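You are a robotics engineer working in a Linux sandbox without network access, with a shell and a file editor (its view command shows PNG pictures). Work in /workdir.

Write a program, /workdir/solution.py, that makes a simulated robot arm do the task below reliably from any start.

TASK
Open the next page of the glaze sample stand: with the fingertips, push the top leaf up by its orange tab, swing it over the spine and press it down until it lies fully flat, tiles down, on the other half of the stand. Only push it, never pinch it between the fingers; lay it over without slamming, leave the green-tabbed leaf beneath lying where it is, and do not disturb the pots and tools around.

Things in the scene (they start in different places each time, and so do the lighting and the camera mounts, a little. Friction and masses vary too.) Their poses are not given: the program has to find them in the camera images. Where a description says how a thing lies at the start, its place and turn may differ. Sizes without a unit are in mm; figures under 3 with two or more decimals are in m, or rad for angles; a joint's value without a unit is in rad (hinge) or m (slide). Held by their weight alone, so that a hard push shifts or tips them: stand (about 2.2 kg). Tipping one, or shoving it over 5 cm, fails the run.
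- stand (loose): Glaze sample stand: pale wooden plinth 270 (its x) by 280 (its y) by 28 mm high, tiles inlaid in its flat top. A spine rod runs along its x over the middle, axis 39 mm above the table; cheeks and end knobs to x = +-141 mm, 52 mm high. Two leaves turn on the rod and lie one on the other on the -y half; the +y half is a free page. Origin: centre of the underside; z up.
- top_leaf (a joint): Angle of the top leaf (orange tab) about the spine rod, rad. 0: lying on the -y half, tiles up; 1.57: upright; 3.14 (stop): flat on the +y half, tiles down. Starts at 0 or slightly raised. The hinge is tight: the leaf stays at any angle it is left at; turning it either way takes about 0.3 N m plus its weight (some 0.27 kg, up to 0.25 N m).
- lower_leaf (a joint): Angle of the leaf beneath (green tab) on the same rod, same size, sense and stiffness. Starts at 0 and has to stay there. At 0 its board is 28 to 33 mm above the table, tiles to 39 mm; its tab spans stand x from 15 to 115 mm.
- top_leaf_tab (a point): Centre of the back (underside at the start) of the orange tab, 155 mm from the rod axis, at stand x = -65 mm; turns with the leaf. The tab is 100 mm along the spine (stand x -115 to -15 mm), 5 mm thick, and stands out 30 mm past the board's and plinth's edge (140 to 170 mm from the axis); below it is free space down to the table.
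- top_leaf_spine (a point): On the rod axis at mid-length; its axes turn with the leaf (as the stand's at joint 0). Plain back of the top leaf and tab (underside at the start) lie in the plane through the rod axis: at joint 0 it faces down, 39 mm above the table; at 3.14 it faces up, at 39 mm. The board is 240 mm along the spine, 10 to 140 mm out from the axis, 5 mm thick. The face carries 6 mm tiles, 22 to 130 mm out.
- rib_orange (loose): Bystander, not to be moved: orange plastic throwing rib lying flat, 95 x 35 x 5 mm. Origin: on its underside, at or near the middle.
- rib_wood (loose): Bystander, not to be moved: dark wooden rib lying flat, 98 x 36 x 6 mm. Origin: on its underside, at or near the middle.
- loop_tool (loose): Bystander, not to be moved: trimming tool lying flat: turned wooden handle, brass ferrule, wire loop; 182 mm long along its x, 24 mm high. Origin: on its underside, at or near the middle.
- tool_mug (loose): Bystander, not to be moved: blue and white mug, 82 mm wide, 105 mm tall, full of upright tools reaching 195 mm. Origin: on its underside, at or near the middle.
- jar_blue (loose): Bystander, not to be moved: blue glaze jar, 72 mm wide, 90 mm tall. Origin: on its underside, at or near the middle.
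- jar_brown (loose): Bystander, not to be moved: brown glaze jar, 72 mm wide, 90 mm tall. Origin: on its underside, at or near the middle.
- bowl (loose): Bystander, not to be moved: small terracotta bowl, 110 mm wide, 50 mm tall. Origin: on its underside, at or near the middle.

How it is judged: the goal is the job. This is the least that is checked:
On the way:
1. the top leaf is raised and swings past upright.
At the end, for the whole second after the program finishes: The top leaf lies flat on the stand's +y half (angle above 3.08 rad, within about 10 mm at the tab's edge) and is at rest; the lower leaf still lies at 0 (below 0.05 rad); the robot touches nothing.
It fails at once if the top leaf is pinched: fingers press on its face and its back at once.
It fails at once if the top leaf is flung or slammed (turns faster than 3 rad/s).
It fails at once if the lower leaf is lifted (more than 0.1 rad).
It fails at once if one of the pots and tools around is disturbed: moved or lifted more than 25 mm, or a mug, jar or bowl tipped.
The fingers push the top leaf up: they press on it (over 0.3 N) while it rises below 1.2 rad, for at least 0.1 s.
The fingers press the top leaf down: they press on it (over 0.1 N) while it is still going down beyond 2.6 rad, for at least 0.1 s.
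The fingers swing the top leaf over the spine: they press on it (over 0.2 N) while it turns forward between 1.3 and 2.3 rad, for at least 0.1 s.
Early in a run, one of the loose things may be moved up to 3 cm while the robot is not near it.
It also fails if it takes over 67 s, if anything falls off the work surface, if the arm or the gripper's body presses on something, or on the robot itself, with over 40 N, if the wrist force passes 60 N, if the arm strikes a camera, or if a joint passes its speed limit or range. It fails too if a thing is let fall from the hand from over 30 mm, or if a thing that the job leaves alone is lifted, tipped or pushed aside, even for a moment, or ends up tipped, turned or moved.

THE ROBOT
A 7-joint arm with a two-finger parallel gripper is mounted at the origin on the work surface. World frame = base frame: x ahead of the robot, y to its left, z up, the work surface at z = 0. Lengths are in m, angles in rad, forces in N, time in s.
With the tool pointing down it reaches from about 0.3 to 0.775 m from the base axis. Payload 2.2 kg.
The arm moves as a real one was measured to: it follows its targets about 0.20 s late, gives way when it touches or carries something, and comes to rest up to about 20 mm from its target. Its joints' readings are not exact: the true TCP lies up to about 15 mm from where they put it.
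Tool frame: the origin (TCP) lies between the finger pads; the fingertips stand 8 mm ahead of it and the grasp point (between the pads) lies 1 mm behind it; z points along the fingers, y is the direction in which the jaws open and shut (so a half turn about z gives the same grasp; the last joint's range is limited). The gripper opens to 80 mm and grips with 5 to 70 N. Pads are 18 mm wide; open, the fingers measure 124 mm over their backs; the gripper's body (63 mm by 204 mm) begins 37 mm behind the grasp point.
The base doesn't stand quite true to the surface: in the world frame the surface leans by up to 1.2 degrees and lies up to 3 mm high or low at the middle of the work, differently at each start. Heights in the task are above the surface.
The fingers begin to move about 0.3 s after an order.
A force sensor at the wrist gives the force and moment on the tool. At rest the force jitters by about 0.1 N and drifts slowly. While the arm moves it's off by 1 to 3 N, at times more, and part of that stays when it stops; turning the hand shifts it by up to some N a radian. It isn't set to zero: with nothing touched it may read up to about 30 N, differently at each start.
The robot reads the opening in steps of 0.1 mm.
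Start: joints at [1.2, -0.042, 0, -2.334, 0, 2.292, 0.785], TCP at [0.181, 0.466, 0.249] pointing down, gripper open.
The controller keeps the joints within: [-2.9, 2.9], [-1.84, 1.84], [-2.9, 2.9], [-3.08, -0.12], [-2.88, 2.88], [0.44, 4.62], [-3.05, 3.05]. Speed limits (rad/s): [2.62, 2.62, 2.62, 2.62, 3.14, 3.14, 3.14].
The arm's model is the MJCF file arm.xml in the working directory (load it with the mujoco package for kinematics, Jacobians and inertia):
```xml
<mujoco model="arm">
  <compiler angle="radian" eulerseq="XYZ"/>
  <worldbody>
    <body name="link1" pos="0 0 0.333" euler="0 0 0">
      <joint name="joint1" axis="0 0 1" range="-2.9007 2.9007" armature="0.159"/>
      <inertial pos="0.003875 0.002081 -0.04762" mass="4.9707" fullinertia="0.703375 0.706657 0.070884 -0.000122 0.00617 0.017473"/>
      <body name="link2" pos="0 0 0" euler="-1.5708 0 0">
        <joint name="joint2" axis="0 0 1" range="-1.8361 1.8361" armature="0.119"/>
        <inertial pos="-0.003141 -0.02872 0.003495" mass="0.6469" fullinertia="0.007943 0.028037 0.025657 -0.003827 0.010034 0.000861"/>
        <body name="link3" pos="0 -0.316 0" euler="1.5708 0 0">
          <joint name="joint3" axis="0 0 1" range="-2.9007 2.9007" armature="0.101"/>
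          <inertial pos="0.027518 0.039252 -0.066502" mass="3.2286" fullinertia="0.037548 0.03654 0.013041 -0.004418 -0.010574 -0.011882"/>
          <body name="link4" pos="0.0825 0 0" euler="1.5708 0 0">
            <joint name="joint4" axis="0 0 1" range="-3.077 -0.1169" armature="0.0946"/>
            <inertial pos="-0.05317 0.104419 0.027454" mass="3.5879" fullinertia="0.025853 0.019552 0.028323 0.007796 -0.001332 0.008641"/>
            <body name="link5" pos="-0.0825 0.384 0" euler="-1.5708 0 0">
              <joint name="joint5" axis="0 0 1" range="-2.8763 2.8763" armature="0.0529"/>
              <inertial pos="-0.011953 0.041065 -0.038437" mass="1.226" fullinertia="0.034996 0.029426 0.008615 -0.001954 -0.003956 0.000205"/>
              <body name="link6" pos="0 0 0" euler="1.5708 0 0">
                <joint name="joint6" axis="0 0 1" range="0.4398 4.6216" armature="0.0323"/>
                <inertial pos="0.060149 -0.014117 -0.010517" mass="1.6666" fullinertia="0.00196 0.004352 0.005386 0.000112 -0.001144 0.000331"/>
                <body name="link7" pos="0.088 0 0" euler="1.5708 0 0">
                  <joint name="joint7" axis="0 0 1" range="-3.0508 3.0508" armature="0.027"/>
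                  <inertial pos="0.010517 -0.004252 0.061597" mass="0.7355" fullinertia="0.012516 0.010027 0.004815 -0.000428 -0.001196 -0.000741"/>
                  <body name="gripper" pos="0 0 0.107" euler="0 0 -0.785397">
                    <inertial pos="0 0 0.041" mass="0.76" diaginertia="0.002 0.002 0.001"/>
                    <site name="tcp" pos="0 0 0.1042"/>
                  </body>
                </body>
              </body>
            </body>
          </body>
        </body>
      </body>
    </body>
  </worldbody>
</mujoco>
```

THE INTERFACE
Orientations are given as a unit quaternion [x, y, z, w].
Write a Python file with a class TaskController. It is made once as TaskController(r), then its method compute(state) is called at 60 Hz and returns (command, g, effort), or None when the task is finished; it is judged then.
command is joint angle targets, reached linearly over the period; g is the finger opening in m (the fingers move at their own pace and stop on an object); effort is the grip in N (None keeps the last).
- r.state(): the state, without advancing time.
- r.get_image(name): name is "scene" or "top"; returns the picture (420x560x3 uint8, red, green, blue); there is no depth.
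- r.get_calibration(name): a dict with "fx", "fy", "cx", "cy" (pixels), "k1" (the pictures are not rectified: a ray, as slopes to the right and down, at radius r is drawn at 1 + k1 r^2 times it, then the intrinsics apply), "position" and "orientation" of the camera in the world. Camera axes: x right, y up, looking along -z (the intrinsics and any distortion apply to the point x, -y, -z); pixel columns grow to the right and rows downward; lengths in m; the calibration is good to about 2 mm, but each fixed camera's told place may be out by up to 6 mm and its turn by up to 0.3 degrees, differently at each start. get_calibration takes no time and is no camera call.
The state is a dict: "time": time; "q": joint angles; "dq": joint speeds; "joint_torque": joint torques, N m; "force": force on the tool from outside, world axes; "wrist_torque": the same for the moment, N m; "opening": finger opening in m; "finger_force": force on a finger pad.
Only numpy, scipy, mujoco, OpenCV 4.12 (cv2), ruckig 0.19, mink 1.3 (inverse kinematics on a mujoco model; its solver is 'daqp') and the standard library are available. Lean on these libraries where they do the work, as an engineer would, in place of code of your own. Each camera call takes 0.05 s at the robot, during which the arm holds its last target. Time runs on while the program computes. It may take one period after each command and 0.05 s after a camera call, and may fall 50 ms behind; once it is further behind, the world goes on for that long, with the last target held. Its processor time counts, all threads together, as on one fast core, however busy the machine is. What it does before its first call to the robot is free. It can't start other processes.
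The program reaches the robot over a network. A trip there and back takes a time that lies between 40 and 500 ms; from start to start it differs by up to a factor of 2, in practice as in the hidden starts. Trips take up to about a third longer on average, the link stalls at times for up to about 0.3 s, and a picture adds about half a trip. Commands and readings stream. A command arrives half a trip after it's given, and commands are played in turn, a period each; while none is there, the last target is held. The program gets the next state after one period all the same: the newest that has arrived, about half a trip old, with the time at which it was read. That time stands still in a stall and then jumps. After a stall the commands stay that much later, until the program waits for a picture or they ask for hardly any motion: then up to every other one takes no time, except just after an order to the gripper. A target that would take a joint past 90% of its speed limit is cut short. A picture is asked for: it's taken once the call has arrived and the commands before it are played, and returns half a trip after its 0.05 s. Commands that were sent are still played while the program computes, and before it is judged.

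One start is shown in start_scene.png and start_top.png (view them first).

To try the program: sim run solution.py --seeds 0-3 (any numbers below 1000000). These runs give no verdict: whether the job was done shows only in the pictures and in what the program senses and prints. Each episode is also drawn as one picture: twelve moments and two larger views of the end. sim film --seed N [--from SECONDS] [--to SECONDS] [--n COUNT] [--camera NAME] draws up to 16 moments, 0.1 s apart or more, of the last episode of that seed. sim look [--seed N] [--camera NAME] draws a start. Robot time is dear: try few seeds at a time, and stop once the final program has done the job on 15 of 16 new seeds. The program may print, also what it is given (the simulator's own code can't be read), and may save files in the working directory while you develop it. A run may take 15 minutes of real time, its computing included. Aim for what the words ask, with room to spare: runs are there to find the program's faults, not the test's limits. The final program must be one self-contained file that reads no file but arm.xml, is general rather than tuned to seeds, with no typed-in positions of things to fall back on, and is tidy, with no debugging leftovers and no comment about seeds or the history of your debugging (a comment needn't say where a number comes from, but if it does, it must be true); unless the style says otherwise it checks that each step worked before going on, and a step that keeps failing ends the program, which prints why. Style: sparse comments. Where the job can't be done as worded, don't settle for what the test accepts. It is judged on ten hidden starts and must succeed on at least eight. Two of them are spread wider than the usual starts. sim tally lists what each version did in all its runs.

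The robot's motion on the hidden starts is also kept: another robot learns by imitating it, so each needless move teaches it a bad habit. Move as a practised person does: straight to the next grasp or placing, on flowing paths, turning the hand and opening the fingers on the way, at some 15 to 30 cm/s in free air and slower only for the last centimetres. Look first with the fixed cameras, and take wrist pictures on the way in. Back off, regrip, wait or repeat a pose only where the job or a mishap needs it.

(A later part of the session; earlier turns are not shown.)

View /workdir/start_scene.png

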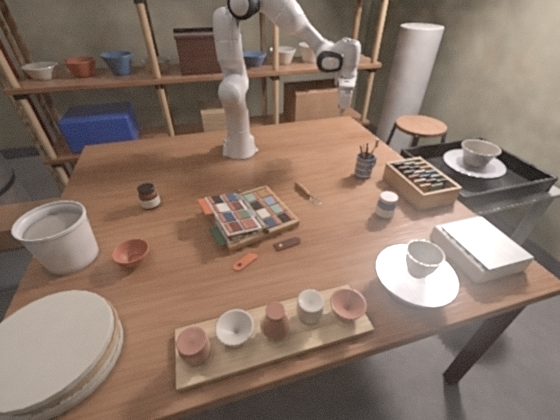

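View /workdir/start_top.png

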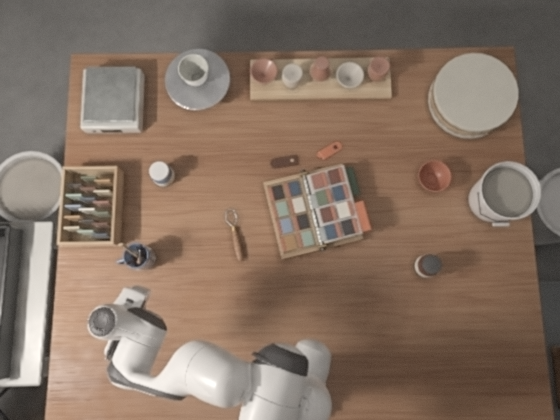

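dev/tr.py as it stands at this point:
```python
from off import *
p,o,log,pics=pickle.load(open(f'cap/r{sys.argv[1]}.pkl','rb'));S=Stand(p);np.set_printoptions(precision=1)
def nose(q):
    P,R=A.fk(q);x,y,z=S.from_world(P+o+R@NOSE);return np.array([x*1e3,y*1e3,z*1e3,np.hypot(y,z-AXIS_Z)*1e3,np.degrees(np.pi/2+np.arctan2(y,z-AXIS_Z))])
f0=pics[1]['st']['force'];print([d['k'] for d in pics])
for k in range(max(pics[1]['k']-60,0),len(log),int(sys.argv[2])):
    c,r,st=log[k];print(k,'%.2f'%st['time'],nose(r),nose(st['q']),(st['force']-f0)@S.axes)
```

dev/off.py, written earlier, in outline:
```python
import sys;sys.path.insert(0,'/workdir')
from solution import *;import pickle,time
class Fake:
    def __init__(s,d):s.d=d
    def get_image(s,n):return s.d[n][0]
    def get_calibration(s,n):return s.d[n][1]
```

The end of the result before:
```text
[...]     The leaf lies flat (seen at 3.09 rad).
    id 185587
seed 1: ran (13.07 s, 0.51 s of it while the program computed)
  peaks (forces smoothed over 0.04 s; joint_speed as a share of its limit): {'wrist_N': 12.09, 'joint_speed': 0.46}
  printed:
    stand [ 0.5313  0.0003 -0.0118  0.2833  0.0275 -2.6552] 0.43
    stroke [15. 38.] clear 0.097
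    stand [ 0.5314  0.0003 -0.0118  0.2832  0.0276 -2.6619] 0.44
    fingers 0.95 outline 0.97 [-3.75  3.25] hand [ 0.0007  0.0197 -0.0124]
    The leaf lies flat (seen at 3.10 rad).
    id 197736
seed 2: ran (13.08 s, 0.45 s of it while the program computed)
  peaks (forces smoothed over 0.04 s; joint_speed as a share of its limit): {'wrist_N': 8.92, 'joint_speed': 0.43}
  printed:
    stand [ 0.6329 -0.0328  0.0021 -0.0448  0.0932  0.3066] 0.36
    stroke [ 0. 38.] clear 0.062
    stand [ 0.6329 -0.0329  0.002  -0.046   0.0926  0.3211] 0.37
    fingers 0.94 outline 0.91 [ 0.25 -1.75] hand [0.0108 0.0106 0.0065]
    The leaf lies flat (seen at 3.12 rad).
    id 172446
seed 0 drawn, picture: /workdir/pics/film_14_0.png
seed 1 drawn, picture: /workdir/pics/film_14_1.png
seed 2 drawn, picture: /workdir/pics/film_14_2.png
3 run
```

```bash
cd /workdir/dev; python tr.py 185587 8; python tr.py 197736 8; sim film --seed 1 --from 4.5 --to 13 --n 16 --camera scene
```

View /workdir/pics/film_14_1.png

```text
[0, 267, 676]
207 3.96 [ -80.6 -194.1  115.7  208.7   21.6] [ -80.8 -188.2  125.7  207.2   24.7] [-0.  -0.4 -0.8]
215 4.09 [ -80.6 -194.1  115.6  208.7   21.5] [ -78.6 -194.6  118.8  210.3   22.3] [ 0.  -0.6 -0.4]
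223 4.22 [ -80.6 -194.1  115.6  208.7   21.5] [ -77.2 -195.3  117.8  210.5   22. ] [ 0.2 -0.4  0.1]
231 4.36 [ -80.6 -194.1  115.6  208.7   21.5] [ -77.  -193.8  118.2  209.3   22.2] [-0.1  0.  -0.2]
239 4.49 [ -80.6 -194.1  115.6  208.7   21.5] [ -76.8 -193.9  118.1  209.4   22.2] [-0.2  0.1 -0.2]
247 4.62 [ -80.6 -194.1  115.6  208.7   21.5] [ -76.5 -195.7  117.2  210.8   21.8] [ 0.1 -0.3  0.1]
255 4.76 [ -80.6 -194.1  115.6  208.7   21.5] [ -77.  -197.   116.   211.5   21.4] [-0.  -0.3 -0.1]
263 4.88 [ -80.6 -194.1  115.6  208.7   21.5] [ -77.5 -196.7  115.3  211.    21.2] [-0.  -0.2  0. ]
271 5.33 [ -80.6 -194.2  114.5  208.3   21.3] [ -77.7 -195.5  115.2  209.8   21.3] [ 0.1 -0.1 -0. ]
279 5.46 [ -80.3 -194.9  101.2  204.6   17.7] [ -77.7 -195.7  115.   209.9   21.2] [ 0.  -0.4  0.3]
287 5.59 [ -79.9 -195.6   73.5  198.6   10. ] [ -78.4 -196.4  110.9  209.1   20.1] [-0.2 -0.2  1.6]
295 5.72 [ -79.3 -191.4   45.6  191.5    2. ] [ -81.3 -197.    93.5  204.4   15.5] [ 0.7 -0.6  1.8]
303 5.86 [ -79.1 -181.8   33.7  181.9   -1.7] [ -84.1 -193.8   65.9  195.7    7.9] [-0.  -0.8 -0.4]
311 5.99 [ -79.  -172.5   31.8  172.6   -2.4] [ -83.1 -186.4   43.9  186.5    1.5] [-0.   0.5 -0.9]
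319 6.12 [ -79.  -164.9   33.1  165.    -2. ] [ -79.9 -178.3   34.3  178.4   -1.5] [ 0.4 -0.3 -0.5]
327 6.25 [ -79.  -157.9   36.3  158.    -1. ] [ -79.8 -169.9   33.   170.    -2. ] [-0.2 -0.4 -0.1]
335 6.39 [ -79.  -153.2   41.5  153.2    0.9] [ -78.8 -161.9   35.5  162.    -1.2] [ 0.1 -0.3 -0.1]
343 6.53 [ -79.  -151.3   48.9  151.6    3.7] [ -78.  -156.8   40.3  156.8    0.5] [-0.  -0.6 -0.3]
351 6.66 [ -79.  -151.2   58.   152.4    7.2] [ -78.6 -152.9   45.8  153.     2.6] [ 0.5 -0.  -0. ]
359 6.79 [ -79.  -150.7   68.2  153.5   11. ] [ -80.9 -147.9   53.1  148.6    5.4] [-0.1  0.1 -0.3]
367 6.92 [ -79.  -148.2   79.5  153.6   15.3] [ -81.5 -147.9   59.5  149.3    7.9] [-0.2  0.1 -3.3]
375 7.06 [ -79.  -143.4   92.3  153.    20.4] [ -81.4 -149.7   68.1  152.5   11. ] [-0.3 -0.2 -3.6]
383 7.19 [ -79.  -136.6  107.   152.6   26.5] [ -81.  -148.3   79.5  153.8   15.3] [-0.9 -0.  -3.2]
391 7.32 [ -79.  -126.6  123.5  152.2   33.7] [ -80.9 -144.    92.1  153.4   20.2] [-1.3 -1.7 -3.1]
399 7.46 [ -79.  -112.1  140.3  151.1   42.1] [ -80.8 -136.6  108.6  153.3   27. ] [-2.6 -3.1 -2.2]
407 7.59 [-79.  -94.  155.8 149.9  51.2] [ -80.5 -126.2  126.3  153.5   34.7] [-3.1 -3.5 -2.2]
415 7.72 [-79.  -73.6 168.2 148.7  60.4] [ -78.6 -112.8  143.5  153.8   42.8] [-3.4 -3.4 -2. ]
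423 7.86 [-79.  -51.5 177.7 148.   69.6] [-76.4 -95.8 158.7 153.3  51.3] [-2.  -3.8 -0.1]
431 7.99 [-79.  -28.5 184.2 148.   78.9] [-74.8 -75.7 171.6 152.7  60.3] [-1.9 -5.5  0.5]
439 8.12 [-79.   -4.8 186.9 148.   88.2] [-73.8 -52.3 183.6 153.7  70.1] [-3.4 -2.9 -1.8]
447 8.26 [-79.   19.1 185.8 148.   97.4] [-72.1 -20.8 193.6 156.   82.3] [ 0.2 -1.6 -0.8]
455 8.39 [-79.   42.6 180.8 148.  106.7] [-74.1   4.6 193.1 154.1  91.7] [ 1.4 -2.2  2.7]
463 8.53 [-79.   64.8 172.  148.  116. ] [-77.4  26.1 185.8 149.1 100.1] [ 0.4 -1.3  1.4]
471 8.66 [-79.   85.4 159.9 148.  125.3] [-79.   48.8 177.6 146.9 109.4] [ 1.7 -1.8  0.8]
479 8.79 [-79.  103.8 144.5 148.  134.5] [-78.8  70.9 168.5 147.6 118.7] [ 1.7 -0.   1.2]
487 8.93 [-79.  119.4 126.5 148.  143.8] [-78.7  90.4 155.8 147.7 127.7] [ 0.4 -0.1  2. ]
495 9.06 [-79.  131.  108.2 148.1 152.2] [-79.6 107.2 139.  146.5 137. ] [ 0.4 -0.1  1.2]
503 9.19 [-79.  137.7  92.6 147.8 158.7] [-80.8 121.5 119.4 145.7 146.5] [ 1.4  0.  -0. ]
511 9.32 [-79.  141.8  79.8 147.5 163.9] [-81.7 131.5 101.7 145.6 154.5] [ 0.7  0.3 -0.9]
519 9.45 [-79.  144.9  70.1 148.2 167.9] [-81.8 137.8  86.1 145.6 161.1] [ 0.1 -0.  -0.4]
527 9.59 [-79.  147.1  62.9 149.1 170.8] [-81.6 142.4  74.5 146.8 166. ] [ 0.4  0.3 -0.6]
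535 9.72 [-79.  148.2  57.8 149.4 172.8] [-81.1 145.3  68.2 148.2 168.6] [-0.2 -0.1 -1. ]
543 9.85 [-79.  148.5  53.3 149.2 174.5] [-80.9 147.6  64.2 149.7 170.3] [ 0.1  0.1 -0.2]
551 9.99 [-79.  148.5  48.6 148.8 176.3] [-80.8 149.6  59.8 151.  172.1] [-0.3  0.3 -0.6]
559 10.12 [-79.  148.3  43.9 148.4 178.1] [-80.8 149.9  55.4 150.8 173.8] [-0.   0.8 -0.7]
567 10.26 [-79.  148.1  41.9 148.2 178.9] [-80.5 150.   53.2 150.7 174.6] [-3.5 -2.1  6.8]
575 10.38 [-79.3 148.3  48.5 148.6 176.3] [-80.6 149.9  53.2 150.6 174.6] [-3.7 -2.3  7.4]
583 10.53 [-80.  148.4  65.8 150.8 169.8] [-80.5 150.   53.5 150.7 174.5] [-3.6 -2.3  2.9]
591 10.66 [-80.7 145.6  90.8 154.6 160.4] [-81.4 150.1  54.5 150.9 174.1] [ 0.9  0.4 -1.3]
599 10.79 [-81.  138.  116.  158.  150.8] [-83.4 150.9  61.9 152.6 171.4] [-0.5 -0.2 -2.4]
607 10.93 [-80.8 127.4 139.6 162.3 141.7] [-81.7 149.7  82.8 156.  163.7] [ 0.3  1.2 -2.1]
615 11.06 [-80.6 118.9 156.  166.8 135.5] [-77.2 141.4 110.8 158.6 153.1] [ 0.6  1.4 -1. ]
623 11.19 [-80.5 115.3 162.7 169.1 133. ] [-76.4 129.5 136.8 162.2 142.9] [-0.4  0.7 -0.7]
631 11.32 [-80.5 115.  163.2 169.3 132.8] [-79.2 118.1 153.  164.2 136. ] [-0.2 -0.3 -0.2]
639 11.46 [-80.5 115.  163.2 169.3 132.8] [-84.  112.8 157.6 163.7 133.6] [ 0.6  0.  -0.8]
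647 11.59 [-80.5 115.  163.2 169.3 132.8] [-88.6 114.7 156.7 164.4 134.3] [-0.5  0.7 -1.1]
655 11.72 [-80.5 115.  163.2 169.3 132.8] [-89.9 116.3 156.9 165.6 134.6] [-0.2  0.9 -1. ]
663 11.86 [-80.5 115.  163.2 169.3 132.8] [-87.6 114.3 158.4 165.3 133.8] [-0.2  0.6 -1. ]
671 11.99 [-80.5 115.  163.2 169.3 132.8] [-83.7 111.8 161.  165.5 132.5] [ 0.2  0.7 -1.1]
[0, 247, 635]
187 3.74 [ -92.5 -142.1  129.7  168.6   32.6] [ -98.3 -106.1  166.1  165.6   50.2] [ 0.8 -0.1  0.3]
195 3.88 [ -88.9 -158.6  109.5  173.5   24. ] [ -94.8 -125.5  144.7  164.1   40.1] [-0.   0.4 -0.5]
203 4.00 [ -85.6 -172.8   91.5  180.6   16.9] [ -91.6 -142.7  126.   167.1   31.4] [-0.   0.3 -0.3]
211 4.14 [ -83.5 -181.6   80.3  186.2   12.8] [ -88.2 -160.4  106.4  173.9   22.8] [0.6 0.1 0.4]
219 4.28 [ -82.9 -184.1   77.   188.    11.7] [ -86.1 -173.    90.6  180.5   16.6] [ 0.7 -0.4 -0.5]
227 4.41 [ -82.8 -184.3   76.7  188.1   11.6] [ -85.2 -179.4   80.9  184.3   13.2] [-0.1 -0.2 -0. ]
235 4.53 [ -82.8 -184.3   76.7  188.1   11.6] [ -83.9 -181.8   78.9  186.1   12.4] [ 0.2  0.1 -0.3]
243 4.67 [ -82.8 -184.3   76.7  188.1   11.6] [ -81.8 -183.4   80.5  188.    12.7] [ 0.3 -0.2  0. ]
251 5.12 [ -82.9 -184.4   75.7  188.    11.3] [ -82.4 -184.1   79.6  188.5   12.4] [0.3 0.  0.2]
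259 5.25 [ -84.2 -185.5   63.4  187.1    7.5] [ -82.4 -184.1   79.5  188.5   12.4] [0.1 0.2 0.2]
267 5.39 [ -86.8 -185.5   39.3  185.5    0.1] [ -82.2 -186.6   74.8  190.    10.9] [-0.   0.1  0.8]
275 5.53 [ -88.6 -177.8   22.4  178.6   -5.3] [ -84.2 -188.4   58.1  189.4    5.8] [ 0.8 -0.6  1.5]
283 5.66 [ -89.  -168.5   19.   169.7   -6.8] [ -90.2 -178.9   34.   178.9   -1.6] [-0.1 -0.9 -0.6]
291 5.79 [ -89.  -160.6   19.6  161.7   -6.9] [ -89.3 -165.2   19.9  166.3   -6.6] [-0.6  1.5 -2.2]
299 5.92 [ -89.  -154.1   22.7  154.9   -6. ] [ -81.5 -163.8   21.3  164.8   -6.2] [ 0.2  0.4 -0.8]
307 6.06 [ -88.9 -151.2   28.7  151.6   -3.9] [ -78.8 -161.    27.7  161.4   -4. ] [ 0.7 -0.3  0.5]
315 6.19 [ -88.9 -151.6   37.3  151.6   -0.6] [ -81.5 -156.7   32.9  156.8   -2.2] [0.5 0.3 0.3]
323 6.33 [ -89.  -152.9   47.5  153.2    3.2] [ -86.4 -151.    36.1  151.    -1.1] [ 1.3 -0.3 -1.3]
331 6.46 [ -89.  -152.6   58.6  153.8    7.3] [ -88.6 -150.7   38.4  150.7   -0.2] [ 1.8 -0.2 -3.5]
339 6.59 [ -89.  -149.9   70.8  153.3   12. ] [ -90.5 -152.8   44.7  152.9    2.1] [ 1.1 -0.2 -3.8]
347 6.72 [ -88.9 -145.7   85.1  152.8   17.6] [ -90.8 -152.1   56.5  153.1    6.6] [-0.3 -1.3 -2.9]
355 6.86 [ -89.  -139.4  102.   153.    24.3] [ -90.4 -148.9   71.2  152.4   12.2] [-1.2 -0.6 -3.2]
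363 6.99 [ -89.  -129.2  120.4  152.7   32.2] [ -90.2 -143.9   87.8  152.    18.7] [-1.2 -0.8 -3.4]
371 7.12 [ -89.  -114.4  138.6  151.7   41.1] [ -89.8 -136.3  105.6  151.7   26. ] [-2.  -0.6 -2.4]
379 7.26 [-89.  -96.5 154.5 150.5  50.1] [ -89.6 -125.2  124.5  151.6   34.4] [-1.7 -2.  -2.8]
387 7.39 [-89.  -76.3 167.4 149.4  59.3] [ -89.3 -110.6  142.9  151.8   43.2] [-1.1 -2.7 -2.1]
395 7.53 [-89.  -54.3 176.9 148.2  68.5] [-88.9 -94.1 158.5 152.1  51.8] [-0.7 -3.3 -0.6]
403 7.66 [-89.  -31.4 183.6 148.   77.8] [-88.5 -80.7 167.9 152.1  57.9] [-0.8 -5.1  1.2]
411 7.79 [-89.   -7.7 186.8 148.   87. ] [-88.  -59.3 177.9 151.1  66.9] [-0.7 -4.7  2.5]
419 7.92 [-89.   16.2 186.1 148.   96.3] [-87.4 -30.3 184.8 149.   78.3] [ 0.1 -3.3  3.1]
427 8.05 [-89.   39.7 181.6 148.  105.6] [-87.1  -4.3 185.8 146.8  88.3] [ 0.8 -1.   2.1]
435 8.19 [-89.   62.2 173.3 148.  114.8] [-87.5  21.7 182.7 145.3  98.6] [ 2.1 -0.7  2. ]
443 8.32 [-89.   83.  161.5 148.  124.1] [-88.5  44.3 176.5 144.5 107.9] [ 1.9 -0.7  2.3]
451 8.46 [-89.  101.7 146.6 148.  133.4] [-89.3  66.2 167.  144.1 117.4] [ 2.5 -0.9  1.8]
459 8.59 [-89.  117.5 128.9 148.  142.6] [-92.1  88.1 152.6 143.7 127.8] [2.5 0.1 2.1]
467 8.72 [-89.  129.7 110.5 148.1 151.2] [-97.4 108.3 132.3 142.9 139.3] [1.8 0.1 1.3]
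475 8.86 [-89.  137.1  94.5 147.9 158. ] [-98.3 122.8 113.2 143.4 148.8] [ 0.2 -1.3  1.2]
483 8.99 [-89.  141.3  81.4 147.5 163.3] [-96.8 133.2  98.  145.7 156.1] [ 0.  -0.4  1.2]
491 9.12 [-89.  144.5  71.2 148.  167.4] [-94.7 139.9  85.8 147.6 161.5] [-0.1  0.5  1.9]
499 9.26 [-88.9 146.9  63.8 149.  170.4] [-93.6 143.   76.6 147.8 165.3] [-0.5  0.6  1.6]
507 9.39 [-88.9 148.1  58.5 149.4 172.5] [-86.4 144.2  73.1 148.2 166.7] [-0.5  0.6  1.2]
515 9.53 [-88.9 148.5  53.9 149.3 174.3] [-78.2 145.3  72.2 149.1 167.1] [0.3 0.4 2.4]
523 9.66 [-88.9 148.5  49.2 148.9 176.1] [-78.9 146.2  66.8 148.8 169.2] [1.7 0.4 2.4]
531 9.79 [-88.9 148.3  44.6 148.4 177.9] [-82.1 146.9  59.  148.3 172.3] [1.7 0.3 2.5]
539 9.93 [-88.9 148.   39.9 148.  179.7] [-84.6 147.3  52.  147.9 175. ] [1.5 0.7 1.7]
547 10.06 [-88.9 147.9  37.8 147.9 180.4] [-84.4 147.4  49.6 147.8 175.9] [-3.2  0.5 11.2]
555 10.19 [-88.1 147.7  44.4 147.8 177.9] [-84.3 147.4  49.6 147.8 175.9] [-4.7  0.7 11.9]
563 10.32 [-86.2 146.7  61.5 148.4 171.3] [-84.9 148.1  50.4 148.6 175.6] [ 2.4 -1.7  3. ]
571 10.46 [-84.2 143.   86.5 150.7 161.6] [-90.5 151.9  52.8 152.5 174.8] [ 0.5  1.2 -0. ]
579 10.59 [-83.5 135.1 111.7 153.4 151.7] [-89.8 149.6  66.5 152.1 169.6] [ 0.8  0.9 -0.6]
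587 10.72 [-83.8 124.6 135.4 157.6 142.3] [-83.4 143.3  91.5 152.6 159.9] [0.6 0.7 1. ]
595 10.86 [-84.3 116.3 152.  162.2 135.8] [-79.2 134.  123.2 158.2 147.9] [0.6 1.7 1.4]
603 10.99 [-84.6 112.7 159.  164.7 133.2] [-76.1 120.9 150.6 164.6 137.3] [ 1.4 -0.1  2.4]
611 11.12 [-84.6 112.4 159.6 164.9 133. ] [-78.7 111.3 165.9 168.7 131.3] [0.9 0.3 2.1]
619 11.26 [-84.6 112.4 159.6 164.9 133. ] [-82.9 108.8 167.4 168.3 130.3] [0.8 0.2 1.2]
627 11.39 [-84.6 112.4 159.6 164.9 133. ] [-84.4 112.5 165.4 169.2 131.7] [1.  0.6 0.7]
picture: /workdir/dev/pics/part_0_1.png
```

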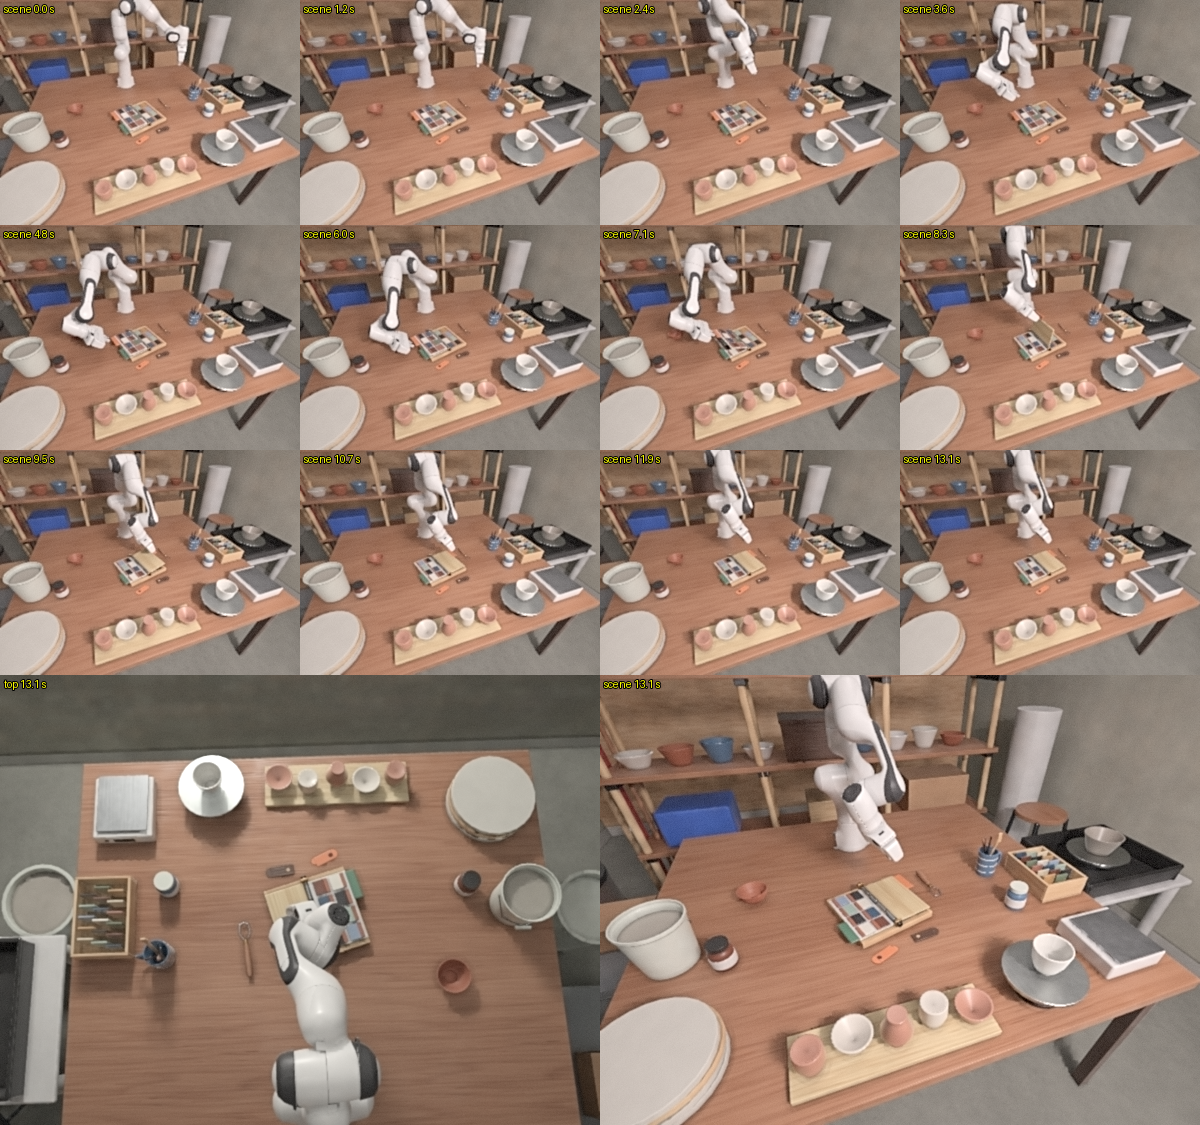

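```bash
cd /workdir/dev; cat > pl.py <<'E'
from off import *
im=np.full((7*170,1800,3),255,np.uint8)
for n,f in enumerate(sys.argv[1:]):
  p,o,log,pics=pickle.load(open(f'cap/r{f}.pkl','rb'));c=np.array([l[0] for l in log]);r=np.array([l[1] for l in log]);q=np.array([l[2]['q'] for l in log]);dq=np.array([l[2]['dq'] for l in log])
  for j in range(7):
    cv2.line(im,(0,j*170+85),(1800,j*170+85),(200,200,200))
    for y,col in((c[:,j]-r[:,j],(255,0,0)),(q[:,j]-np.r_[[r[0,j]]*14,r[:-14,j]],(0,0,255)),(np.gradient(r[:,j])*60*.1,(0,160,0))):
        cv2.polylines(im,[np.c_[n*900+np.arange(len(y))*1.3,j*170+85-np.clip(y,-.085,.085)*1000].astype(np.int32)],False,col)
cv2.imwrite('m.png',im)
E
python pl.py 185587 197736
cat > v6.py <<'E'
from off import *
rows=[]
for f in sys.argv[1:]:
  p,o,log,pics=pickle.load(open(f'cap/r{f}.pkl','rb'));S=Stand(p);v=views(pics[-1])[1];u=v.project(S.to_world(np.array([0,.07,.04]))).round().astype(int)
  c=cv2.resize(pics[-1]['scene'][0][u[1]-40:u[1]+40,u[0]-50:u[0]+50],None,fx=6,fy=6,interpolation=cv2.INTER_CUBIC)
  for a,col in((np.pi,(0,255,0)),(3.08,(0,0,255))):
    P=S.to_world(leaf_point(np.array([-.12,-.12,-.115,-.115,-.015,-.015,.12,.12]),np.array([.01,.14,.14,.17,.17,.14,.14,.01]),0,a))
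    for t in((v.project(P)+[p[5],0]-u+[50.5,40.5])*6):cv2.circle(c,t.astype(int).tolist(),1,col,-1)
  rows.append(c)
cv2.imwrite('z.png',np.hstack(rows)[...,::-1])
E
python v6.py 185587 197736 172446
```

View /workdir/dev/m.png

View /workdir/dev/z.png

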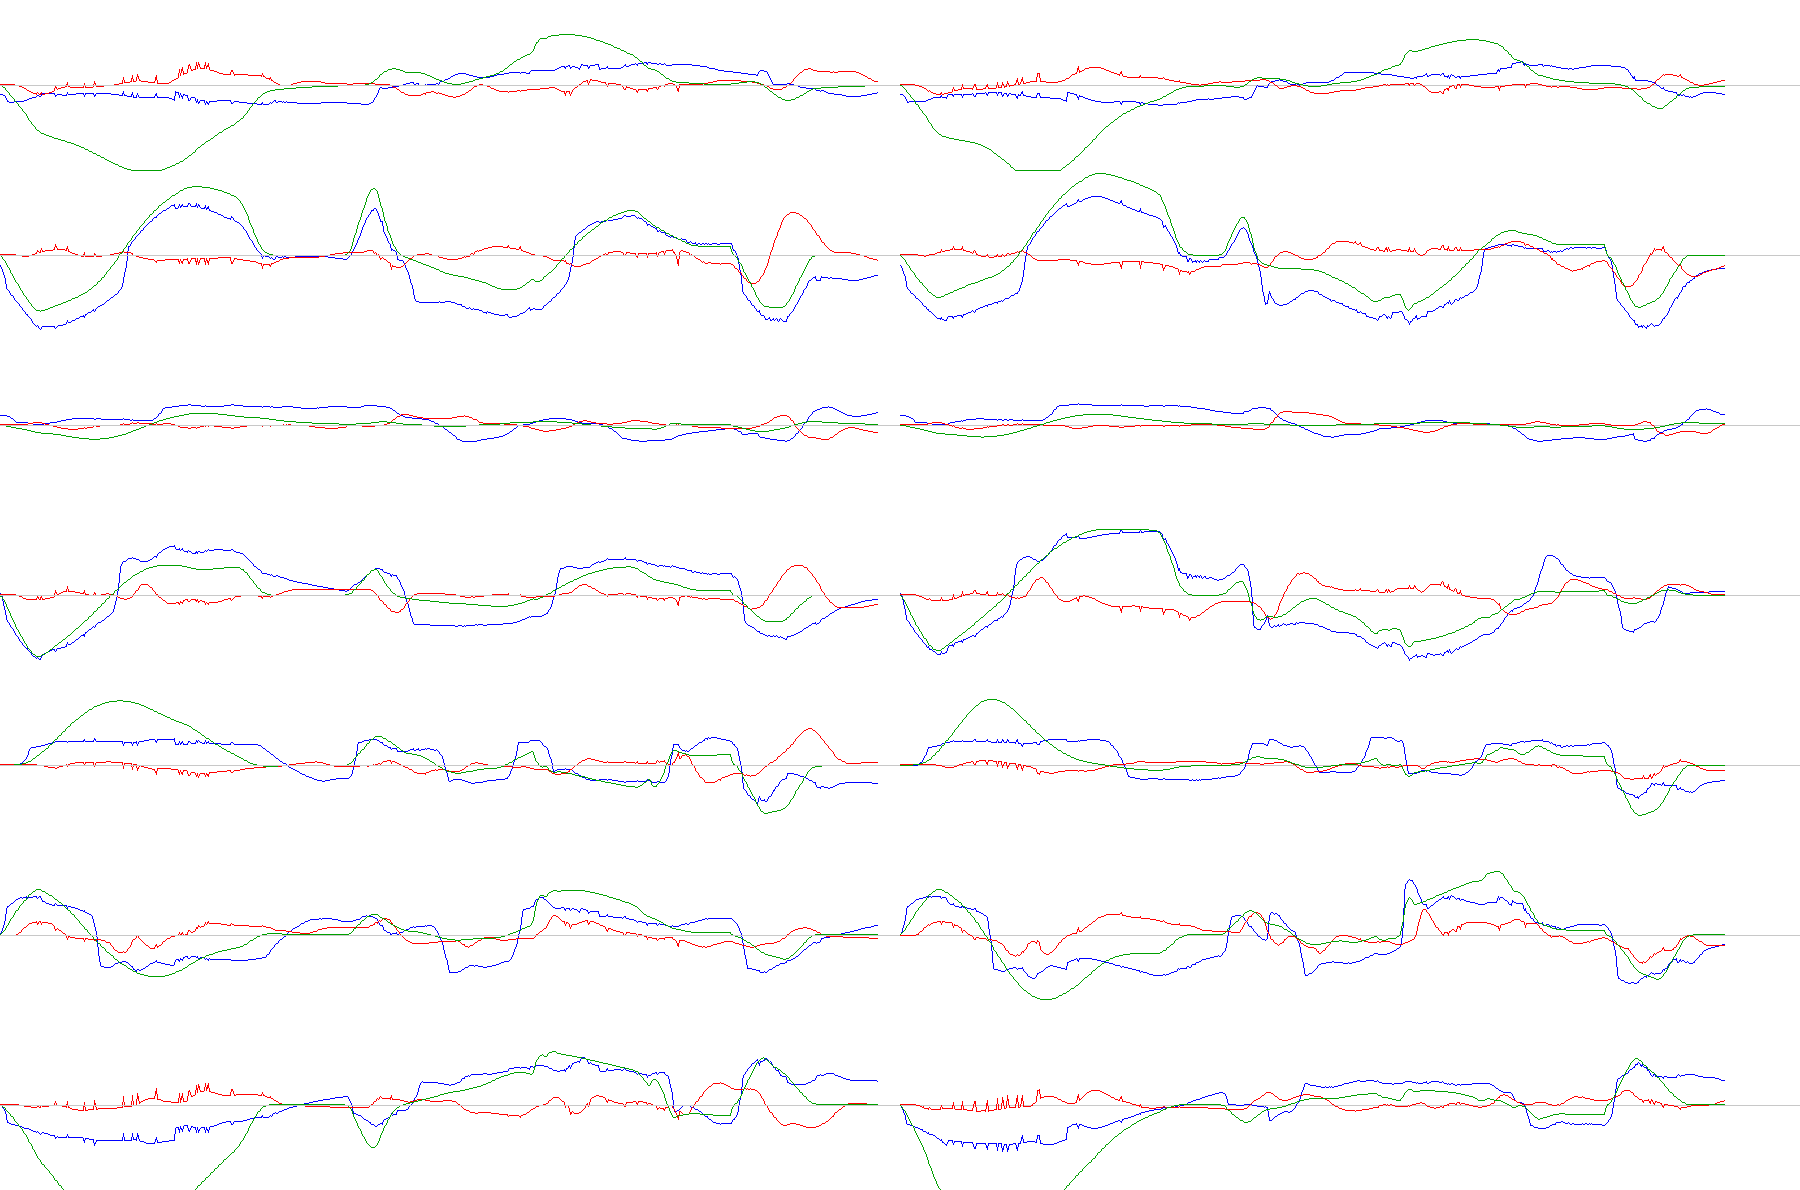

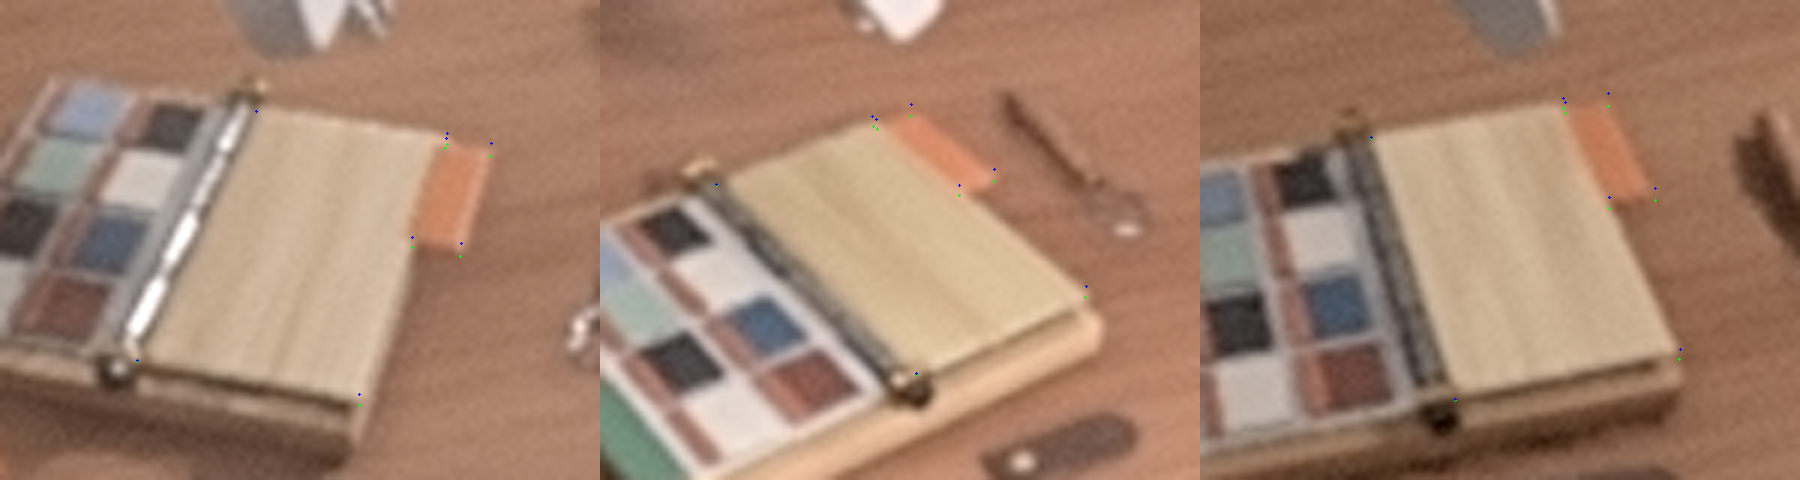

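```bash
cd /workdir/dev; cat > idn.py <<'E'
from off import *
from scipy.optimize import differential_evolution
L=[]
for f in('185587','197736','172446'):
    p,o,log,pics=pickle.load(open(f'cap/r{f}.pkl','rb'));c=np.array([l[0] for l in log]);q=np.array([l[2]['q'] for l in log]);F=np.array([l[2]['force'] for l in log])-pics[1]['st']['force'];k=pics[1]['k']
    L.append((c[:k+95],q[:k+95]))
    p,log,pics=pickle.load(open(f'cap/h{f}.pkl','rb'));c=np.array([l[0] for l in log]);q=np.array([l[1]['q'] for l in log]);L.append((c[:480],q[:480]))
def simj(P,c,q0):
    a,b,o,m,dl=P;q=q0+0*a;v=0*a;out=[];h=DT/2
    for k in range(len(c)):
        out.append(q)
        for s in(0,.5):
            u=np.interp(k+s-dl,np.arange(len(c)),c)
            w=m*v+h*(u-q-o);v=np.sign(w)*np.maximum(abs(w)-h*b,0)/(m+h*a);q=q+h*v
    return np.array(out)
R=[]
for j in range(7):
    f=lambda P:sum(((simj(P,c[:,j],q[0,j])-q[:,j:j+1])**2).mean(0) for c,q in L)/len(L)
    r=differential_evolution(f,[(.05,.3),(0,.04),(-.02,.02),(.0005,.04),(2,10)],vectorized=True,updating='deferred',maxiter=35,popsize=14,polish=False,seed=0);print(j,r.x*[1,1e3,1e3,1e3,1],np.sqrt(r.fun)*1e3,flush=True);R.append(r.x)
np.save('joint.npy',R)
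E
python idn.py
```

```text
0 [ 0.155 13.91  -3.929  2.846  4.724] 3.8979131134442593
1 [  0.173  20.81  -13.881  13.094   7.94 ] 4.356878249494925
2 [ 0.136  6.488 10.116  9.571  5.753] 4.945239306091391
3 [ 0.199 19.731  1.683  9.522  6.968] 6.337818114261327
4 [ 0.119 17.629  2.465  1.582  7.701] 2.7547381618700335
5 [ 0.197 23.92  -5.366  0.919  3.652] 6.7661113152679535
6 [ 0.12  16.882  4.748  3.719  8.134] 5.915577844024451
```

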